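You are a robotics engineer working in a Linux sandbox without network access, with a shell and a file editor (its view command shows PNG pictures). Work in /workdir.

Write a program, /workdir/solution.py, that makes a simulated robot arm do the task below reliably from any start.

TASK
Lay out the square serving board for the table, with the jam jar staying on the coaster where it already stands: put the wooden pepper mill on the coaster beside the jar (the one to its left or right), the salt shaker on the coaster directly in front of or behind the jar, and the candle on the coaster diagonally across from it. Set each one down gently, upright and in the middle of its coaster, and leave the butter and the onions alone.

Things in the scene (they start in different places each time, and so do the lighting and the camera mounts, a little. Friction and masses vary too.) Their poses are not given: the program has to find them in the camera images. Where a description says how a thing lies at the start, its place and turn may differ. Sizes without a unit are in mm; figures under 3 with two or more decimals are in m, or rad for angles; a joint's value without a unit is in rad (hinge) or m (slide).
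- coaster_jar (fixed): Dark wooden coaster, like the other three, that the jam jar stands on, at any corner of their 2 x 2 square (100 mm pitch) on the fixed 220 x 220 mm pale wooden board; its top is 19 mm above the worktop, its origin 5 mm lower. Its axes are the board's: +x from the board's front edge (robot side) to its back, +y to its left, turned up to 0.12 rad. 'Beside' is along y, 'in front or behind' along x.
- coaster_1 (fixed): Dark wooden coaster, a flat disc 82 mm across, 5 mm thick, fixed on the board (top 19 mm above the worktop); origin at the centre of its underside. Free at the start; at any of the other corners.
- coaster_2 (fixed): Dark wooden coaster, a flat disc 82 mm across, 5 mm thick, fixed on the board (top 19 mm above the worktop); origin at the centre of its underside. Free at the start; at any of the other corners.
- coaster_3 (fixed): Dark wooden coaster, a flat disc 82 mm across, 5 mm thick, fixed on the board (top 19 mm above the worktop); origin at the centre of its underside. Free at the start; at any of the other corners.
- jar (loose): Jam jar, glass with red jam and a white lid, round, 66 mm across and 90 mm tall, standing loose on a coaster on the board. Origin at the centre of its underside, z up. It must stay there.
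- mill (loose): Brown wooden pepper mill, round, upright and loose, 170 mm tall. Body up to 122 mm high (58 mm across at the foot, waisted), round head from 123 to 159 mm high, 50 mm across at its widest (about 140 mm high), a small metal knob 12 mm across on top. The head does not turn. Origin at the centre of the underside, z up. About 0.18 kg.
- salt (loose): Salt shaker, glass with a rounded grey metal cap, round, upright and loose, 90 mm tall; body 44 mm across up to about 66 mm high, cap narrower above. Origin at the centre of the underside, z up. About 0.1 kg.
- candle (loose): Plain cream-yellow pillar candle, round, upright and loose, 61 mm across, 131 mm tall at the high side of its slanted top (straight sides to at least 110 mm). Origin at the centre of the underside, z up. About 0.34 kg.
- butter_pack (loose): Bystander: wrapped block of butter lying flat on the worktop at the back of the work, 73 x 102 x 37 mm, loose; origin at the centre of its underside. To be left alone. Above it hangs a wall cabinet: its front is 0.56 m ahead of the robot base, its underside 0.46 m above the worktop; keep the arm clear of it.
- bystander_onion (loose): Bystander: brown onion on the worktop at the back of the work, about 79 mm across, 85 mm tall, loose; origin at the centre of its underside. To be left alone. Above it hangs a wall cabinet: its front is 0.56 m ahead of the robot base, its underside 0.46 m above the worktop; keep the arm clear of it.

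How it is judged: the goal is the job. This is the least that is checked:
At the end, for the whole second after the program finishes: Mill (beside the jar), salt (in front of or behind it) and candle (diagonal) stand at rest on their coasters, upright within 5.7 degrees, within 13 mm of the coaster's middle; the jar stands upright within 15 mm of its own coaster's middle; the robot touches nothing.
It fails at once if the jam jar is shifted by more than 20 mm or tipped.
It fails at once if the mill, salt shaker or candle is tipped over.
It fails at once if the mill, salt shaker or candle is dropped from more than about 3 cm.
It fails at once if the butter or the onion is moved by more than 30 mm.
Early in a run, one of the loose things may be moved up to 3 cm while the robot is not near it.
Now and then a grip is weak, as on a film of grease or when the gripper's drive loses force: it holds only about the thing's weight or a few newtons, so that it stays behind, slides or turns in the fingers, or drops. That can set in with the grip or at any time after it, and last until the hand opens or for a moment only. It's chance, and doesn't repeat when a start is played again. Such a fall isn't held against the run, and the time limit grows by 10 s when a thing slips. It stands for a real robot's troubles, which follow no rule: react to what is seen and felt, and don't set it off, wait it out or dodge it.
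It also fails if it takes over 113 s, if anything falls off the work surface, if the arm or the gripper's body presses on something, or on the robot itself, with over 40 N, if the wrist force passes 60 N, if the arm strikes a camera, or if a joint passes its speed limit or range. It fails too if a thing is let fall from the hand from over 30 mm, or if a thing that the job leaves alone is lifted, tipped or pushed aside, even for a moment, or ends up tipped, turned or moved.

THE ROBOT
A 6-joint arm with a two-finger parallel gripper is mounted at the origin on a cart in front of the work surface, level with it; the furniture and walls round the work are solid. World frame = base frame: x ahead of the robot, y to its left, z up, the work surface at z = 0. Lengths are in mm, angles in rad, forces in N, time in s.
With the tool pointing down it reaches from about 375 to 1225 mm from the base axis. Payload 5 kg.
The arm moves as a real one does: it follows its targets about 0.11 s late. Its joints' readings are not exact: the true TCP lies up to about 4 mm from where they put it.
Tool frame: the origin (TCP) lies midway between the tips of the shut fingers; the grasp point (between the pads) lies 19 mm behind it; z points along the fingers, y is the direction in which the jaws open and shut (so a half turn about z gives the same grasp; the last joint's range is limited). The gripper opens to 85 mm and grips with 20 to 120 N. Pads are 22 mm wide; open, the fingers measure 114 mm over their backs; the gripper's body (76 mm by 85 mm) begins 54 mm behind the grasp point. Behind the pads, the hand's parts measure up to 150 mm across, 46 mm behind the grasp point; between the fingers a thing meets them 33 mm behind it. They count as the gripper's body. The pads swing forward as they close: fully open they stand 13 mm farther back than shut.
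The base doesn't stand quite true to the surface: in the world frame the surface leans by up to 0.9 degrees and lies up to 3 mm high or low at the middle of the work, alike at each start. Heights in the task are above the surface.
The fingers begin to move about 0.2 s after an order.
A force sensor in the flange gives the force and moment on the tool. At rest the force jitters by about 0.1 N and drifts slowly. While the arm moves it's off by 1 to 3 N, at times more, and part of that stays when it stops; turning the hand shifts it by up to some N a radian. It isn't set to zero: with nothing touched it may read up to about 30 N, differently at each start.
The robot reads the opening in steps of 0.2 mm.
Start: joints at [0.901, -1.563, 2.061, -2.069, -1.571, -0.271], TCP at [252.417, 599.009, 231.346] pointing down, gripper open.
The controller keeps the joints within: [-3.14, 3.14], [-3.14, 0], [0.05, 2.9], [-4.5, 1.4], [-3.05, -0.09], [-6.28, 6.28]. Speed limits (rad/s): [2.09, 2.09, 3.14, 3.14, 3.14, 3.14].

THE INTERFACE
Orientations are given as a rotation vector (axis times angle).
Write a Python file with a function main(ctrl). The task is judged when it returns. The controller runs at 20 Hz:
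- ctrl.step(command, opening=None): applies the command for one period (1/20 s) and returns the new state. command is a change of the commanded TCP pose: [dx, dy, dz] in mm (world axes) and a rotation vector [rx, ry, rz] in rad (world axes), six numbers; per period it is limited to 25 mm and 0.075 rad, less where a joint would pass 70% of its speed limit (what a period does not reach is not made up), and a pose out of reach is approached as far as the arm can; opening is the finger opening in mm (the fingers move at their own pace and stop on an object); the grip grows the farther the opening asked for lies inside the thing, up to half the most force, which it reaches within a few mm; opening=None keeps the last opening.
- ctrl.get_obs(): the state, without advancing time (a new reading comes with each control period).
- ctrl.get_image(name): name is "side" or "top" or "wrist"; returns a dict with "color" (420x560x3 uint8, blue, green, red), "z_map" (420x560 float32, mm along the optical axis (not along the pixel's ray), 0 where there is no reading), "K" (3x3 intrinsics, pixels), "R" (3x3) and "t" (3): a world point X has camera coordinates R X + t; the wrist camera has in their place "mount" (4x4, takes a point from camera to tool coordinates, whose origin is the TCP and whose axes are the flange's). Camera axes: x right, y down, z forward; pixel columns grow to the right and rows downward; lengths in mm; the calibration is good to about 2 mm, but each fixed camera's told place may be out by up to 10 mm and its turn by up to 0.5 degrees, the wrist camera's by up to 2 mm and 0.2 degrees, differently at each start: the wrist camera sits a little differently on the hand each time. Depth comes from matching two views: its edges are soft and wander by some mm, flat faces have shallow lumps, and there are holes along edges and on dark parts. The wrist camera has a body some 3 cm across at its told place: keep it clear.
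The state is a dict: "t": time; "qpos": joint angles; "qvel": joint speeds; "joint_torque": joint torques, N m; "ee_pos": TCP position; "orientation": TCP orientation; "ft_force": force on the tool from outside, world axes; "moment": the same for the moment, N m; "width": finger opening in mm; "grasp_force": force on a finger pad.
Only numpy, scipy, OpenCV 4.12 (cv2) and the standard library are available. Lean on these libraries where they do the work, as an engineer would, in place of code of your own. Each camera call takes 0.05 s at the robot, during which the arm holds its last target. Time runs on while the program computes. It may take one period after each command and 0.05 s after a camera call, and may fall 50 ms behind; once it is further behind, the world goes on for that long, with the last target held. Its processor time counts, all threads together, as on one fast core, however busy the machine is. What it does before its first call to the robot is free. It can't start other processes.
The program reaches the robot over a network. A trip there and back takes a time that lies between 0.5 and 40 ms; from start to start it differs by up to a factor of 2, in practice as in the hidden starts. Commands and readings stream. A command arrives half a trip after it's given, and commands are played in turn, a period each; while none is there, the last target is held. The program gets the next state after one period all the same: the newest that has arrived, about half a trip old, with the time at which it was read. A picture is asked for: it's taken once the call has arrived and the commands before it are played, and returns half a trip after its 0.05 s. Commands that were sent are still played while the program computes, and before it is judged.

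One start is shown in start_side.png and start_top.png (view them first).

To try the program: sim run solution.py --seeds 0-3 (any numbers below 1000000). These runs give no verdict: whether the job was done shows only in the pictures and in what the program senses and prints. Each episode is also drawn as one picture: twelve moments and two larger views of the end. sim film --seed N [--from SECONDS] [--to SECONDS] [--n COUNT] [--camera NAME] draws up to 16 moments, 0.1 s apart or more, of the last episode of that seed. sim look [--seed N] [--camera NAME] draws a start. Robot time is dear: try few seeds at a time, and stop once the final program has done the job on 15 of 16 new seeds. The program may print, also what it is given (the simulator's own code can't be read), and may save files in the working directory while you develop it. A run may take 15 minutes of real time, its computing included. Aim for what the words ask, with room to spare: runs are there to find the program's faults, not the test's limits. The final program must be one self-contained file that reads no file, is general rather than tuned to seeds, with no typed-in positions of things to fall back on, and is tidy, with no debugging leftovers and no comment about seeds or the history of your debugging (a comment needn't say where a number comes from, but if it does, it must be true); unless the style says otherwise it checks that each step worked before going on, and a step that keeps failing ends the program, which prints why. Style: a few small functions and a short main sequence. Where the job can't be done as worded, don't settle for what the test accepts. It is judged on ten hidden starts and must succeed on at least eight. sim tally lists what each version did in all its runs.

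View /workdir/start_side.png

View /workdir/start_top.png

```bash
cd /workdir; ls -la; sim --help; sim run --help; sim look --help; sim film --help; nproc; python3 -c "import cv2,scipy,sys;print(cv2.__version__,scipy.__version__,sys.version)"; pip list 2>/dev/null
```

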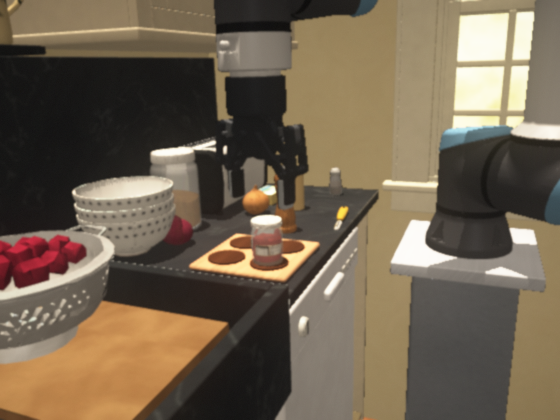

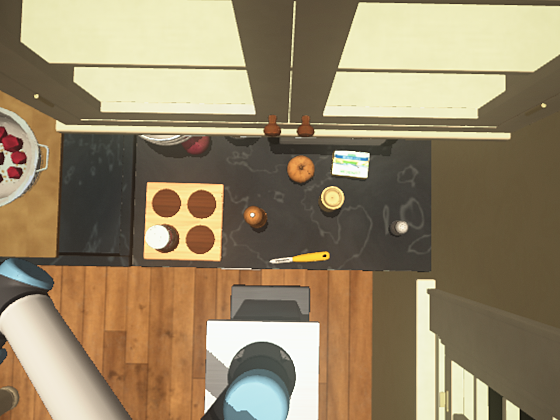

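```text
total 552
drwxr-xr-x  3 agent agent   4096 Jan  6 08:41 .
drwxr-xr-x 23 root  root    4096 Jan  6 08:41 ..
drwxr-xr-x  2 agent agent   4096 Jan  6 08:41 pics
-rw-r--r--  1 agent agent 270355 Jan  1  1970 start_side.png
-rw-r--r--  1 agent agent 275636 Jan  1  1970 start_top.png
usage: sim [-h] {run,look,film,tally} ...

positional arguments:
  {run,look,film,tally}

options:
  -h, --help            show this help message and exit
usage: sim run [-h] [--seeds SEEDS] [--film] program

positional arguments:
  program

options:
  -h, --help     show this help message and exit
  --seeds SEEDS
  --film
usage: sim look [-h] [--seed SEED] [--camera CAMERA]

options:
  -h, --help       show this help message and exit
  --seed SEED
  --camera CAMERA
usage: sim film [-h] [--seed SEED] [--from START] [--to STOP] [--n N]
                [--camera CAMERA]

options:
  -h, --help       show this help message and exit
  --seed SEED
  --from START
  --to STOP
  --n N
  --camera CAMERA
4
4.12.0 1.16.1 3.13.15 (main, Aug  5 2026, 12:25:43) [GCC 15.3.0]
```

```bash
cd /workdir; for s in 1 2 3 4 5 6; do sim look --seed $s --camera top; done; sim look --seed 1 --camera wrist; ls pics
cat > probe.py <<'E'
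import numpy as np,pickle
def main(ctrl):
    d={n:ctrl.get_image(n) for n in ('top','side','wrist')}
    d['obs']=ctrl.get_obs()
    print(d['obs'])
    for n in ('top','side','wrist'):
        print(n,{k:v for k,v in d[n].items() if k not in('color','z_map')})
    import time
    pickle.dump(d,open('/workdir/p_%d.pkl'%(abs(d['top']['t'][0])*1000),'wb'))
E
sim run probe.py --seeds 0; ls
```

```text
picture: /workdir/pics/look_1.png
picture: /workdir/pics/look_2.png
picture: /workdir/pics/look_3.png
picture: /workdir/pics/look_4.png
picture: /workdir/pics/look_5.png
picture: /workdir/pics/look_6.png
picture: /workdir/pics/look_7.png
look_1.png
look_2.png
look_3.png
look_4.png
look_5.png
look_6.png
look_7.png
seed 0: ran (1.47 s)
  peaks (forces smoothed over 0.04 s; joint_speed as a share of its limit): {'wrist_N': 0.02, 'joint_speed': 0.0}
  printed:
    {'t': 0.1667, 'qpos': array([ 0.90100001, -1.56330307,  2.06119976, -2.06879766, -1.57079775,
           -0.27099855]), 'qvel': array([ 1.02309862e-03,  1.20765999e-03,  1.05223840e-03, -4.89180354e-03,
           -3.64697425e-03,  5.94964840e-05]), 'joint_torque': array([-2.18066981e-01, -4.24423081e+01, -4.13239466e+01, -4.13866055e+00,
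           -2.85408022e-02,  6.06605555e-03]), 'ee_pos': array([252.41562297, 599.00865744, 231.34793908]), 'orientation': array([-2.61742303e+00, -1.73738478e+00, -1.56975501e-04]), 'ft_force': array([  6.65610969,  12.34897412, -20.57454173]), 'moment': array([ 0.29816712, -0.38571587, -0.12635702]), 'grasp_force': 0.0, 'width': 85.47}
    top {'K': array([[480.32857976,   0.        , 282.87369823],
           [  0.        , 480.32857976, 211.81412048],
           [  0.        ,   0.        ,   1.        ]]), 'R': array([[-1.64478683e-04, -9.99983014e-01, -5.82616894e-03],
           [-9.98520842e-01,  4.81001679e-04, -5.43681652e-02],
           [ 5.43700441e-02,  5.80860871e-03, -9.98503960e-01]]), 't': array([ -37.44397713,  489.86909004, 1334.04046629])}
    side {'K': array([[506.92384859,   0.        , 280.20339291],
           [  0.        , 506.92384859, 210.85808809],
           [  0.        ,   0.        ,   1.        ]]), 'R': array([[-0.92776714, -0.37297305, -0.0117997 ],
           [-0.08903471,  0.25195941, -0.96363337],
           [ 0.36238233, -0.8929768 , -0.26696721]]), 't': array([ 410.29321314,   93.0064639 , 1182.83556512])}
    wrist {'K': array([[368.04967702,   0.        , 270.35271543],
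           [  0.        , 368.04967702, 215.86819772],
           [  0.        ,   0.        ,   1.        ]]), 'mount': array([[ 6.56086179e-04, -9.65949506e-01, -2.58729824e-01,
             6.62898338e+01],
           [ 9.99999719e-01,  5.39597509e-04,  5.21246624e-04,
             2.29425013e+01],
           [-3.63887951e-04, -2.58730093e-01,  9.65949588e-01,
            -1.41579355e+02],
           [ 0.00000000e+00,  0.00000000e+00,  0.00000000e+00,
             1.00000000e+00]])}
1 run
p_37443.pkl
pics
probe.py
start_side.png
start_top.png
```

```bash
cd /workdir; python3 -c "
import cv2,numpy as np,pickle
im=[cv2.imread('pics/look_%d.png'%i) for i in range(1,7)]
print(im[0].shape)
im=[cv2.resize(i[100:300,60:500],None,fx=2,fy=2,interpolation=cv2.INTER_CUBIC) for i in im]
cv2.imwrite('m.png',np.vstack([np.hstack(im[i:i+2]) for i in (0,2,4)]))
d=pickle.load(open('p_37443.pkl','rb'))
c=d['top'];K=c['K'];z=c['z_map'];v,u=np.mgrid[:420,:560]
P=np.stack([(u-K[0,2])/K[0,0]*z,(v-K[1,2])/K[1,1]*z,z],-1);W=(P-c['t'])@c['R']
h=cv2.applyColorMap(np.clip((W[...,2]+20)*255/200,0,255).astype('u1'),cv2.COLORMAP_TURBO);h[z==0]=0
cv2.imwrite('h.png',cv2.resize(np.vstack([c['color'][100:300,60:500],h[100:300,60:500]]),None,fx=3,fy=3,interpolation=cv2.INTER_NEAREST))
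for p in [(147,183),(222,260),(160,238),(254,215),(332,198),(400,227),(300,168),(350,163),(300,258),(380,255)]: print(p,W[p[1],p[0]])
"
```

View /workdir/m.png

View /workdir/h.png

View /workdir/pics/look_7.png

```text
(420, 560, 3)
(147, 183) [572.53816624 348.30384017   3.15894818]
(222, 260) [355.4591725  131.6698678   18.46111435]
(160, 238) [416.57461261 304.53876634  20.91285296]
(254, 215) [481.68117547  44.40032078  -2.13554872]
(332, 198) [ 5.29704897e+02 -1.76783038e+02  3.37868507e-01]
(400, 227) [ 447.42719833 -367.72737509    2.13861468]
(300, 168) [612.57858763 -85.70129558  19.4926157 ]
(350, 163) [ 623.10567235 -222.99159991   41.47140976]
(300, 258) [360.23353622 -85.76345499  -0.41843332]
(380, 255) [ 369.30560596 -307.50052043   17.65676839]
```

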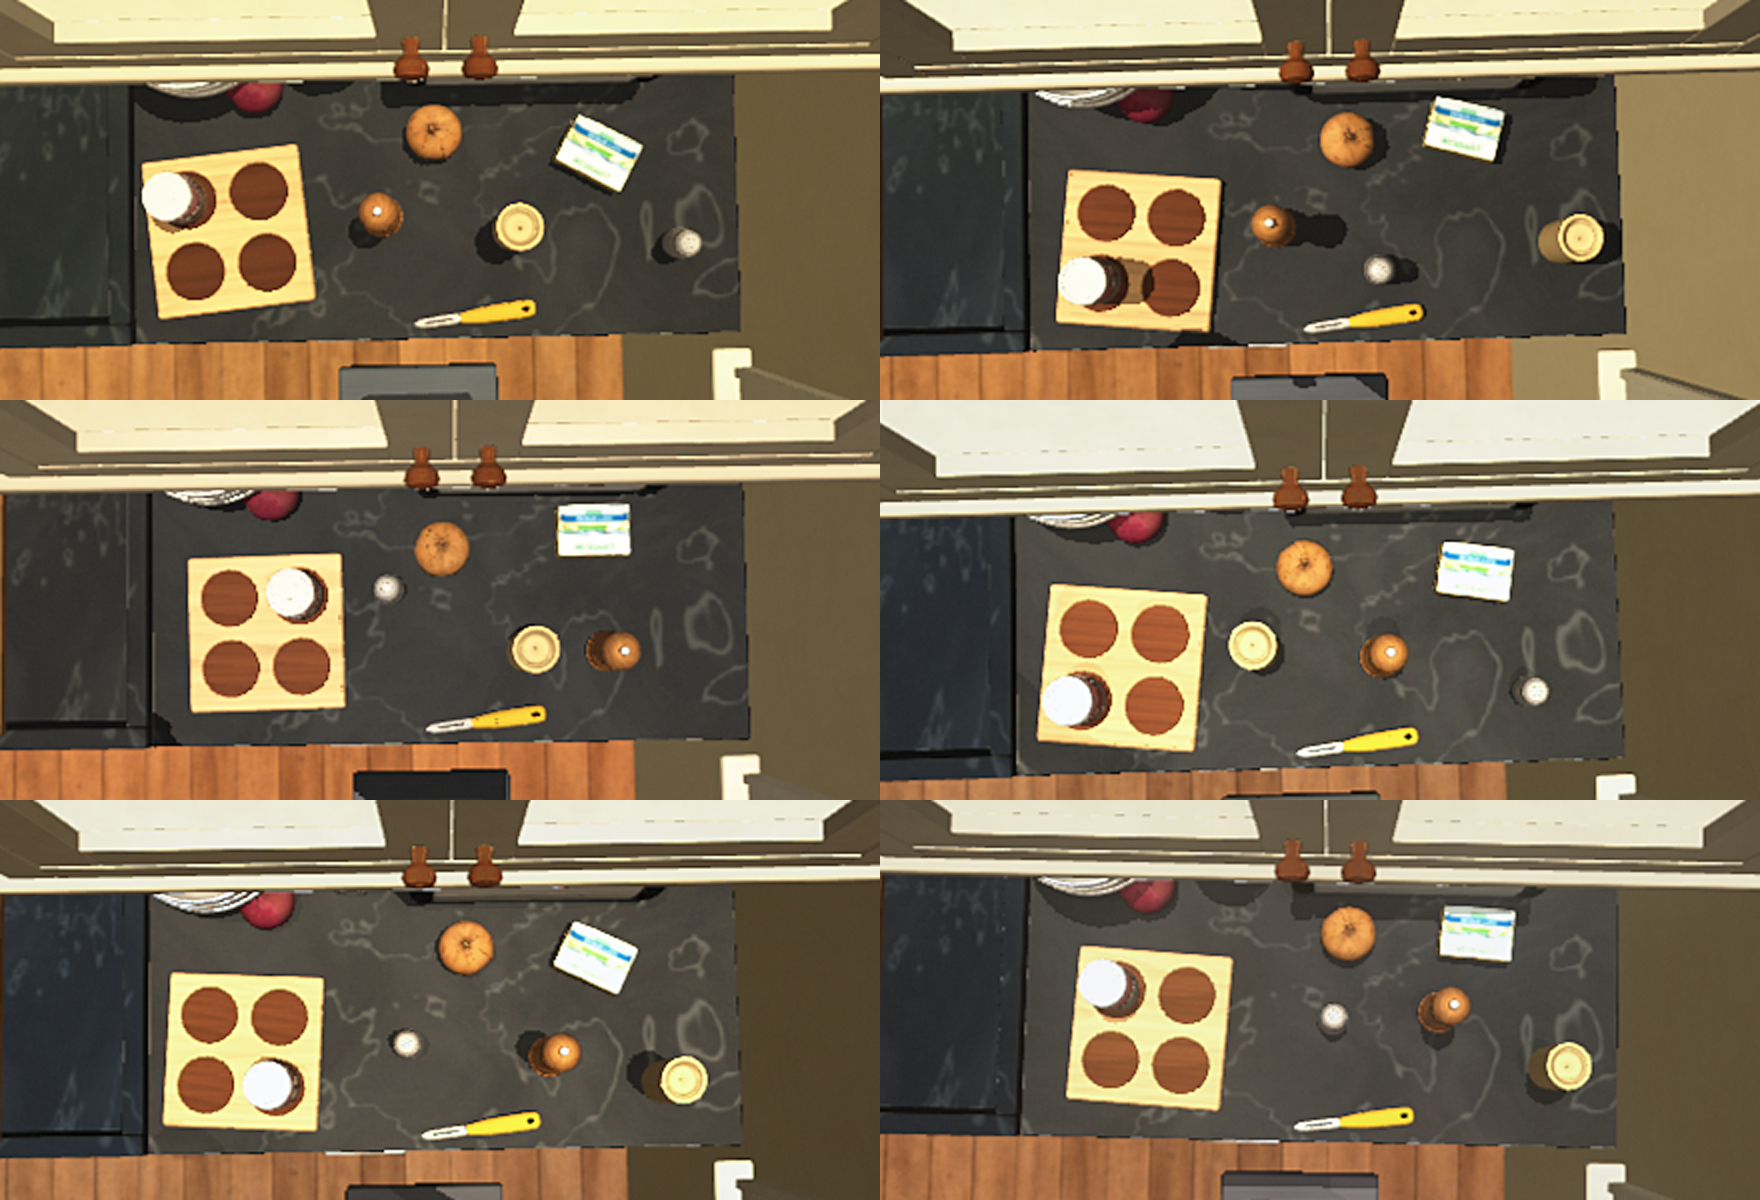

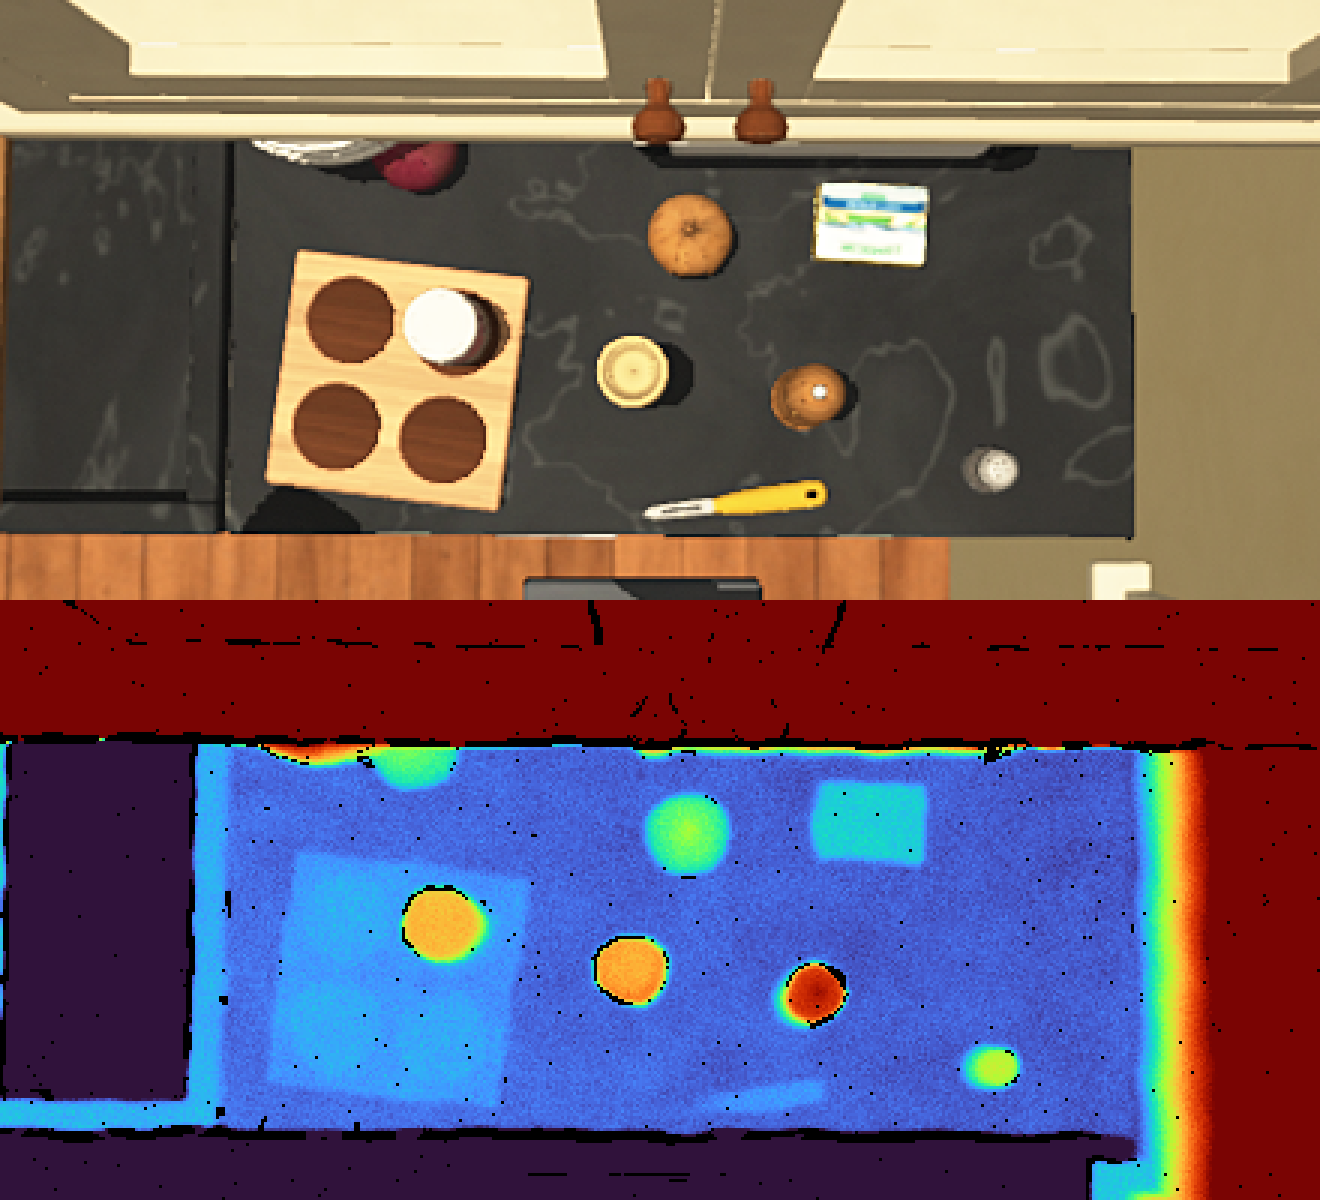

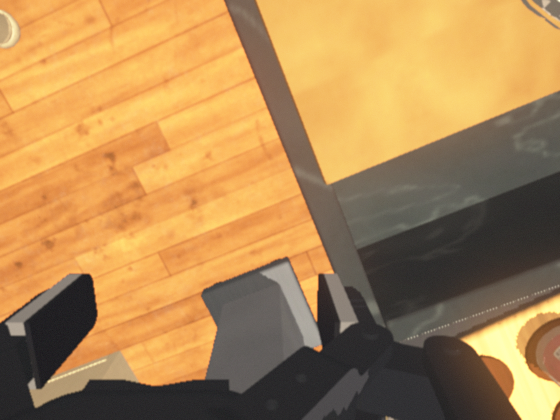

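```bash
cd /workdir; cat > u.py <<'E'
import cv2,numpy as np,pickle
from scipy.spatial.transform import Rotation as Ro
def cloud(c,obs=None,tool=False):
    K=c['K'];z=c['z_map'];v,u=np.mgrid[:420,:560]
    P=np.stack([(u-K[0,2])/K[0,0]*z,(v-K[1,2])/K[1,1]*z,z],-1)
    if 'mount' in c:
        P=P@c['mount'][:3,:3].T+c['mount'][:3,3]
        if tool: return P
        return P@Ro.from_rotvec(obs['orientation']).as_matrix().T+obs['ee_pos']
    return (P-c['t'])@c['R']
def plot(P,col,a,b,lim,s=1.0):
    im=np.full((int((lim[3]-lim[2])*s),int((lim[1]-lim[0])*s),3),60,'u1')
    st=100 if s<2 else 10
    for g in range(-2000,2000,st):
        x=int((g-lim[0])*s);y=int((lim[3]-g)*s)
        cv2.line(im,(x,0),(x,5000),(100,100,100));cv2.line(im,(0,y),(5000,y),(100,100,100))
        if s<2 or g%20==0: cv2.putText(im,str(g),(x,12),0,.4,(0,255,255));cv2.putText(im,str(g),(0,y),0,.4,(0,255,255))
    x=((P[:,a]-lim[0])*s).astype(int);y=((lim[3]-P[:,b])*s).astype(int)
    k=(x>=0)&(y>=0)&(x<im.shape[1])&(y<im.shape[0]); im[y[k],x[k]]=col[k] if col is not None else 255
    return im
E
python3 -c "
from u import *
d=pickle.load(open('p_37443.pkl','rb'))
P=np.vstack([cloud(d[n])[d[n]['z_map']>0] for n in ('top','side')])
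C=np.vstack([np.tile(c,((d[n]['z_map']>0).sum(),1)) for n,c in (('top',(255,255,255)),('side',(0,255,0)))])
k=(P[:,1]>-420)&(P[:,1]<420)
a=plot(P[k],C[k],0,2,(-200,900,-100,900),.8)
k=(P[:,2]>200)&(P[:,2]<700)
b=plot(P[k],C[k],0,1,(-200,900,-700,800),.8)
k=(P[:,1]>420)&(P[:,0]<420)
c=plot(P[k],C[k],0,2,(-200,900,200,700),.8)
cv2.imwrite('m.png',np.hstack([np.vstack([a,c]),b]))
T=cloud(d['wrist'],tool=True);k=(d['wrist']['z_map']>0)&(T[...,2]<20)
cv2.imwrite('h.png',np.hstack([plot(T[k],None,1,2,(-100,100,-130,20),4),plot(T[k],None,0,2,(-70,70,-130,20),4)]))
"
```

View /workdir/m.png

View /workdir/h.png

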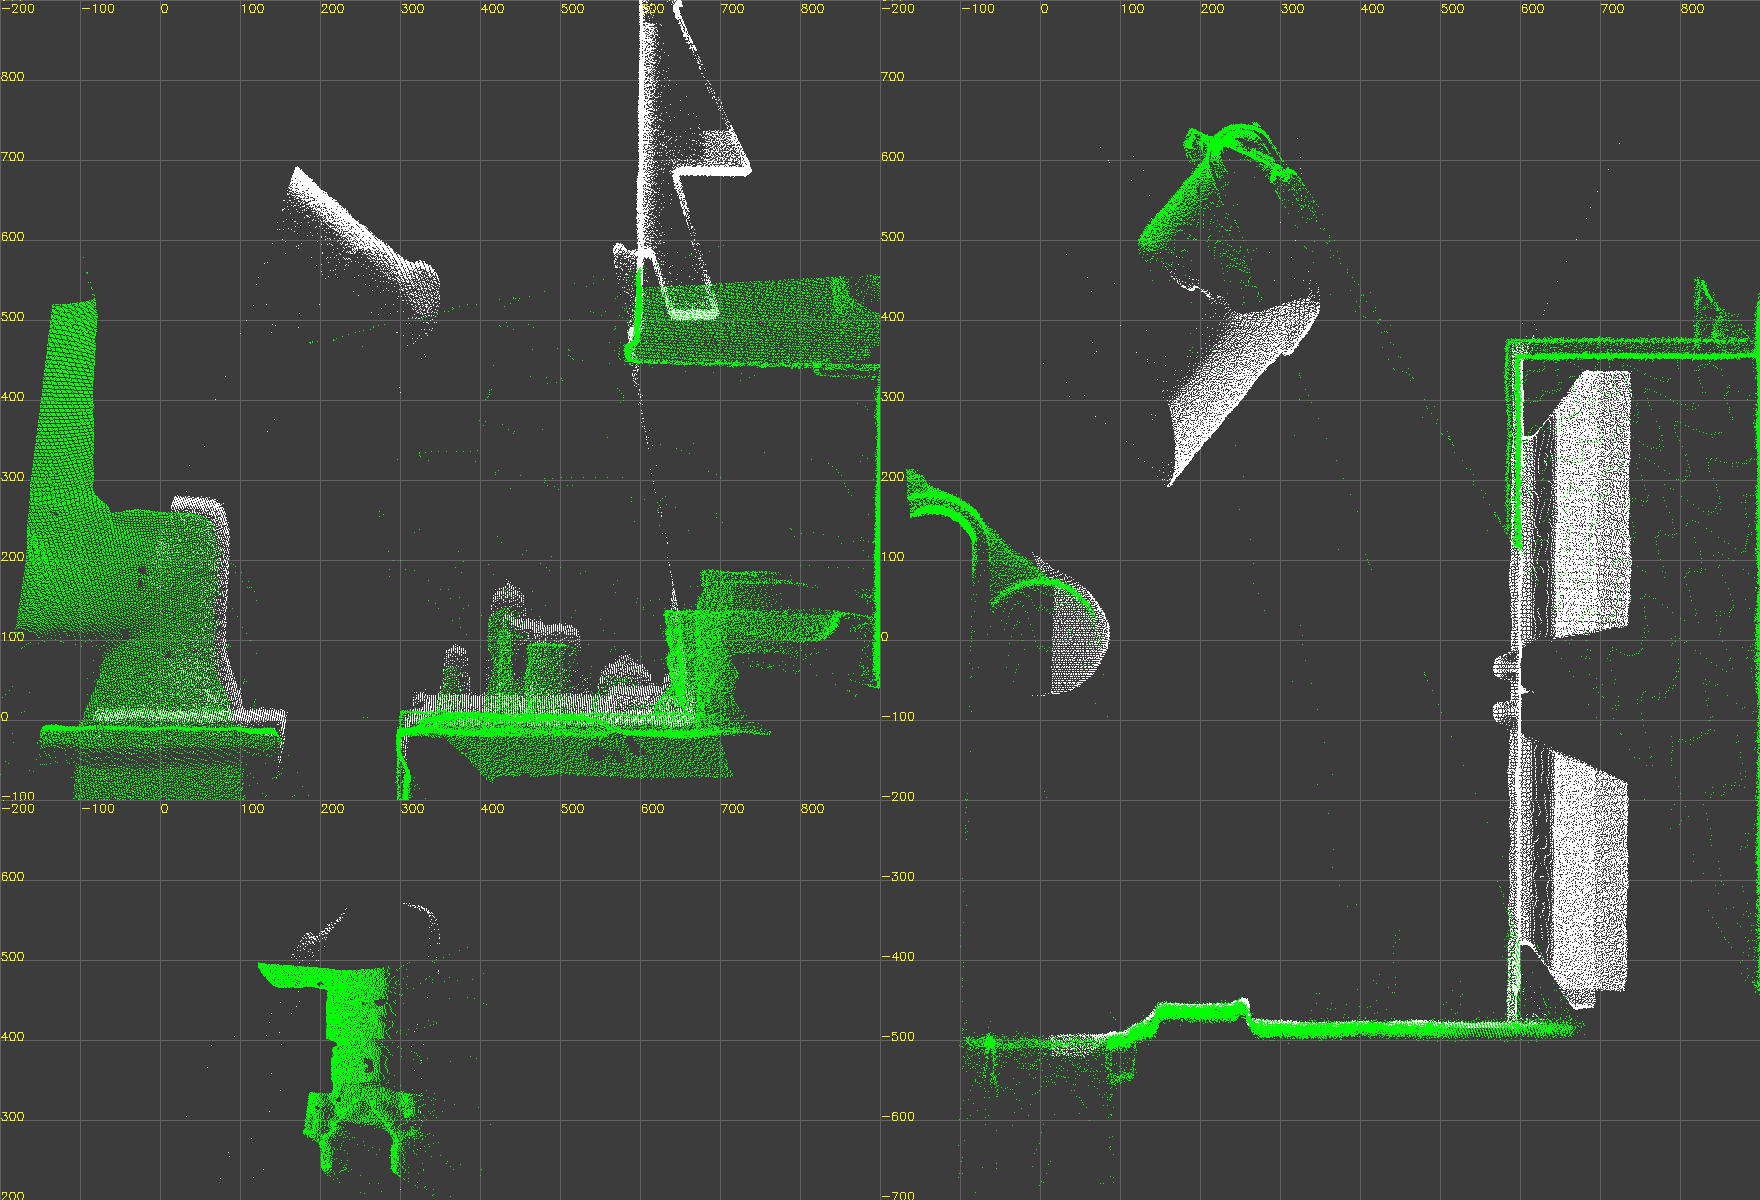

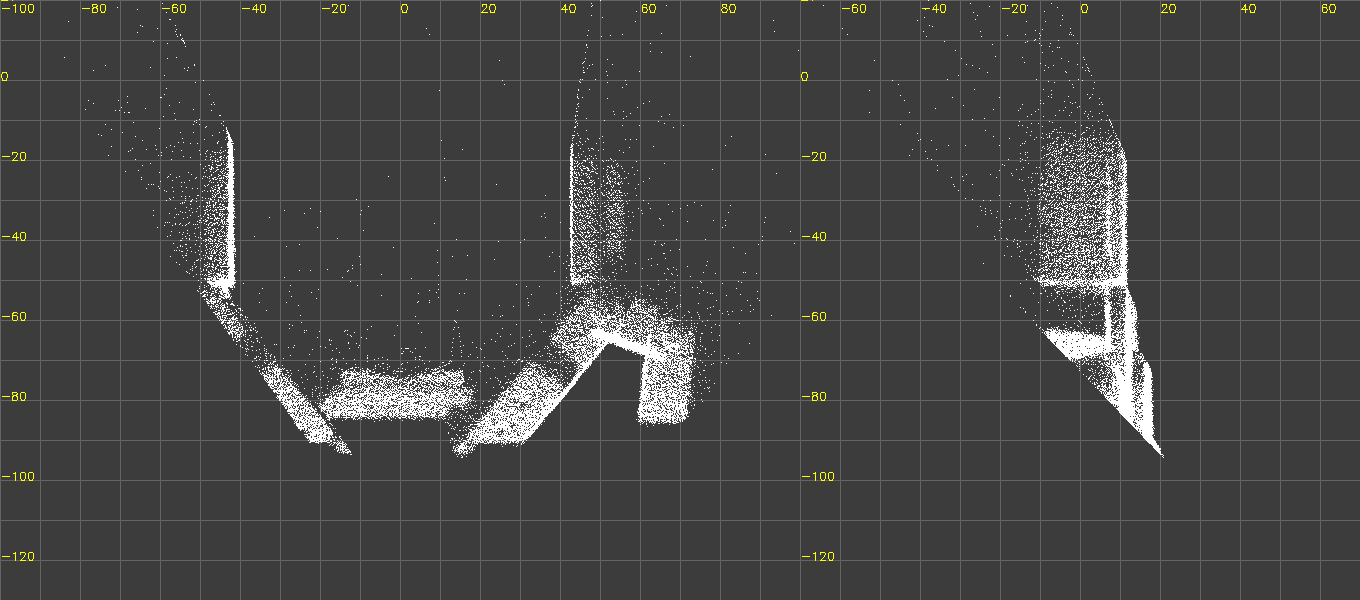

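```bash
cd /workdir; rm p_*.pkl; cat > probe.py <<'E'
import numpy as np,pickle
from scipy.spatial.transform import Rotation as Ro
def main(ctrl):
    o=ctrl.get_obs();p=o['ee_pos'].copy();r=Ro.from_rotvec(o['orientation'])
    R=Ro.from_euler('y',-15,degrees=True)*Ro.from_euler('x',180,degrees=True)
    out=[('top',ctrl.get_image('top'),o)]
    for g in [(410,230,290),(410,0,290),(410,-230,290),(450,-100,220)]:
        g=np.array(g,float);n=int(np.linalg.norm(g-p)/300*1.57*20)+1
        s=np.diff(.5-.5*np.cos(np.linspace(0,np.pi,n+1)));w=(R*r.inv()).as_rotvec()
        for k in s:o=ctrl.step(np.r_[(g-p)*k,w*k])
        p=g;r=R
        for i in range(8):
            o=ctrl.step(np.zeros(6));print(round(o['t'],2),(o['ee_pos']-g).round(2),o['ft_force'].round(1),np.abs(o['qvel']).max().round(3))
        print(o['qpos'].round(2))
        out.append(('wrist',ctrl.get_image('wrist'),o))
        out.append(('top',ctrl.get_image('top'),o))
    for w in (70,60,50,44):
        for i in range(10):o=ctrl.step(np.zeros(6),w)
        print(w,o['width'])
        out.append(('wrist',ctrl.get_image('wrist'),o))
    pickle.dump(out,open('/workdir/p_%d.pkl'%(abs(out[0][1]['t'][0])*1000),'wb'))
E
sim run probe.py --seeds 2-3; ls . pics
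```

```text
seed 2: ran (11.17 s)
  peaks (forces smoothed over 0.04 s; joint_speed as a share of its limit): {'wrist_N': 1.4, 'joint_speed': 0.43}
  printed:
    2.26 [-0.6   1.46 -0.21] [ -2.3  -5.4 -17.6] 0.06
    2.31 [-0.23  0.58 -0.08] [ -2.1  -5.2 -17.5] 0.028
    2.36 [-0.07  0.2  -0.02] [ -2.3  -5.  -17.7] 0.014
    2.41 [-0.01  0.06 -0.01] [ -2.2  -5.1 -17.6] 0.004
    2.46 [ 0.01  0.01 -0.04] [ -2.   -5.2 -17.8] 0.004
    2.51 [ 0.01  0.   -0.02] [ -2.   -5.  -17.9] 0.002
    2.56 [ 0.01 -0.   -0.01] [ -2.   -5.  -17.8] 0.003
    2.61 [ 0.01 -0.    0.  ] [ -2.  -5. -18.] 0.001
    [ 0.16 -2.06  2.39 -2.15 -1.61  0.15]
    4.03 [0.06 2.59 0.01] [ -1.5  -6.5 -18.5] 0.138
    4.08 [0.04 0.98 0.01] [ -0.9  -5.8 -17.8] 0.064
    4.12 [0.04 0.31 0.02] [ -1.9  -5.6 -17.3] 0.027
    4.17 [0.02 0.07 0.  ] [ -2.   -5.4 -17.4] 0.011
    4.22 [0.01 0.   0.  ] [ -1.8  -5.1 -17.4] 0.005
    4.28 [ 0.   -0.01 -0.  ] [ -1.8  -5.2 -17.4] 0.005
    4.33 [ 0.   -0.01  0.  ] [ -1.8  -5.2 -17.5] 0.005
    4.38 [ 0.   -0.01  0.  ] [ -1.7  -5.1 -17.3] 0.003
    [-0.55 -2.26  2.46 -1.99 -1.44 -0.53]
    5.79 [ 0.01  2.59 -0.01] [ -1.9  -5.4 -17.9] 0.067
    5.84 [-0.    0.99 -0.03] [ -2.1  -5.7 -17.4] 0.028
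    5.89 [-0.01  0.34 -0.04] [ -2.   -5.5 -17.5] 0.016
    5.94 [-0.01  0.1  -0.03] [ -2.3  -4.8 -17.6] 0.005
    5.99 [-0.01  0.02 -0.03] [ -2.2  -4.8 -17.6] 0.004
    6.04 [-0.   -0.   -0.02] [ -1.9  -4.7 -17.7] 0.002
    6.09 [ 0.   -0.01 -0.01] [ -2.2  -4.6 -17.7] 0.003
    6.14 [ 0.   -0.01 -0.  ] [ -2.2  -4.7 -17.7] 0.002
    [-1.04 -2.08  2.37 -1.99 -1.35 -1.03]
    7.16 [-1.1  -3.05  1.52] [ -1.3  -4.6 -17.7] 0.15
    7.21 [-0.52 -1.12  0.49] [ -2.3  -4.8 -17.7] 0.067
    7.26 [-0.24 -0.33  0.11] [ -2.5  -5.5 -17.8] 0.03
    7.31 [-0.1  -0.07  0.01] [ -2.4  -5.6 -17.4] 0.012
    7.36 [-0.04  0.01 -0.01] [ -2.6  -5.4 -17.7] 0.005
    7.41 [-0.01  0.02 -0.01] [ -2.6  -5.3 -17.5] 0.006
    7.46 [ 0.    0.02 -0.  ] [ -2.4  -5.3 -17.6] 0.003
    7.51 [0.01 0.02 0.  ] [ -2.4  -5.5 -17.9] 0.003
    [-0.73 -2.06  2.5  -2.22 -1.4  -0.71]
    70 69.93
    60 59.94
    50 49.95
    44 43.956
seed 3: ran (11.18 s)
  peaks (forces smoothed over 0.04 s; joint_speed as a share of its limit): {'wrist_N': 1.41, 'joint_speed': 0.43}
  printed:
    2.26 [-0.6   1.46 -0.21] [ 6.5 -1.2  0.2] 0.06
    2.31 [-0.23  0.58 -0.08] [ 5.9 -1.5  0.4] 0.025
    2.36 [-0.07  0.2  -0.02] [ 5.9 -1.2  0.3] 0.013
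    2.41 [-0.02  0.06 -0.01] [ 5.7 -1.3  0.6] 0.002
    2.46 [ 0.01  0.01 -0.04] [ 5.7 -1.4  0.3] 0.003
    2.51 [ 0.01 -0.   -0.02] [ 5.8 -1.3  0.2] 0.002
    2.56 [ 0.01 -0.01 -0.01] [ 5.8 -1.2  0.3] 0.005
    2.61 [ 0.01 -0.01 -0.  ] [ 5.8 -1.2  0.2] 0.004
    [ 0.16 -2.06  2.39 -2.15 -1.61  0.15]
    4.03 [0.05 2.58 0.01] [ 6.  -2.3  0.6] 0.142
    4.08 [0.04 0.98 0.01] [ 5.3 -1.4  1. ] 0.062
    4.13 [0.04 0.3  0.02] [ 5.9 -1.5  0.8] 0.029
    4.18 [0.02 0.07 0.  ] [ 5.9 -1.   0.5] 0.012
    4.23 [ 0.01  0.   -0.  ] [ 5.8 -1.   0.9] 0.005
    4.28 [ 0.   -0.01 -0.  ] [ 5.7 -0.8  0.9] 0.004
    4.33 [ 0.   -0.02  0.  ] [ 5.5 -1.   0.7] 0.004
    4.38 [ 0.   -0.01 -0.  ] [ 5.7 -1.1  0.8] 0.002
    [-0.55 -2.26  2.46 -1.99 -1.44 -0.53]
    5.8 [ 0.01  2.6  -0.02] [ 6.2 -2.1  0.2] 0.064
    5.85 [-0.    0.99 -0.03] [ 5.9 -1.6  0.2] 0.03
    5.9 [-0.01  0.34 -0.04] [ 5.6 -1.   0.1] 0.014
    5.95 [-0.01  0.09 -0.03] [ 6.  -1.1  0. ] 0.007
    6.0 [-0.01  0.02 -0.02] [ 5.7 -0.9 -0. ] 0.003
    6.05 [-0.   -0.   -0.02] [ 6.  -0.9  0.2] 0.003
    6.1 [-0.   -0.01 -0.01] [ 6.  -0.9  0.1] 0.003
    6.15 [ 0.   -0.01 -0.01] [ 5.9 -0.6  0. ] 0.004
    [-1.04 -2.08  2.37 -1.99 -1.35 -1.03]
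    7.17 [-1.1  -3.05  1.52] [ 6.1 -0.7 -0.3] 0.151
    7.22 [-0.52 -1.12  0.49] [ 6.6 -0.9 -0.2] 0.067
    7.27 [-0.24 -0.33  0.11] [ 6.1 -1.5  0.4] 0.027
    7.32 [-0.1  -0.07  0.01] [ 5.7 -1.6  0.3] 0.016
    7.37 [-0.04  0.01 -0.01] [ 5.8 -1.7  0.5] 0.006
    7.42 [-0.01  0.02 -0.01] [ 5.6 -1.7  0.4] 0.005
    7.47 [ 0.    0.02 -0.01] [ 5.7 -1.7  0.4] 0.003
    7.52 [ 0.01  0.01 -0.  ] [ 5.8 -1.8  0.3] 0.004
    [-0.73 -2.06  2.5  -2.22 -1.4  -0.71]
    70 69.93
    60 59.94
    50 49.95
    44 43.956
seed 2 drawn, picture: /workdir/pics/film_3_2.png
seed 3 drawn, picture: /workdir/pics/film_3_3.png
2 run
.:
h.png
m.png
p_34784.pkl
p_48527.pkl
pics
probe.py
start_side.png
start_top.png
u.py

pics:
film_3_2.png
film_3_3.png
look_1.png
look_2.png
look_3.png
look_4.png
look_5.png
look_6.png
look_7.png
```

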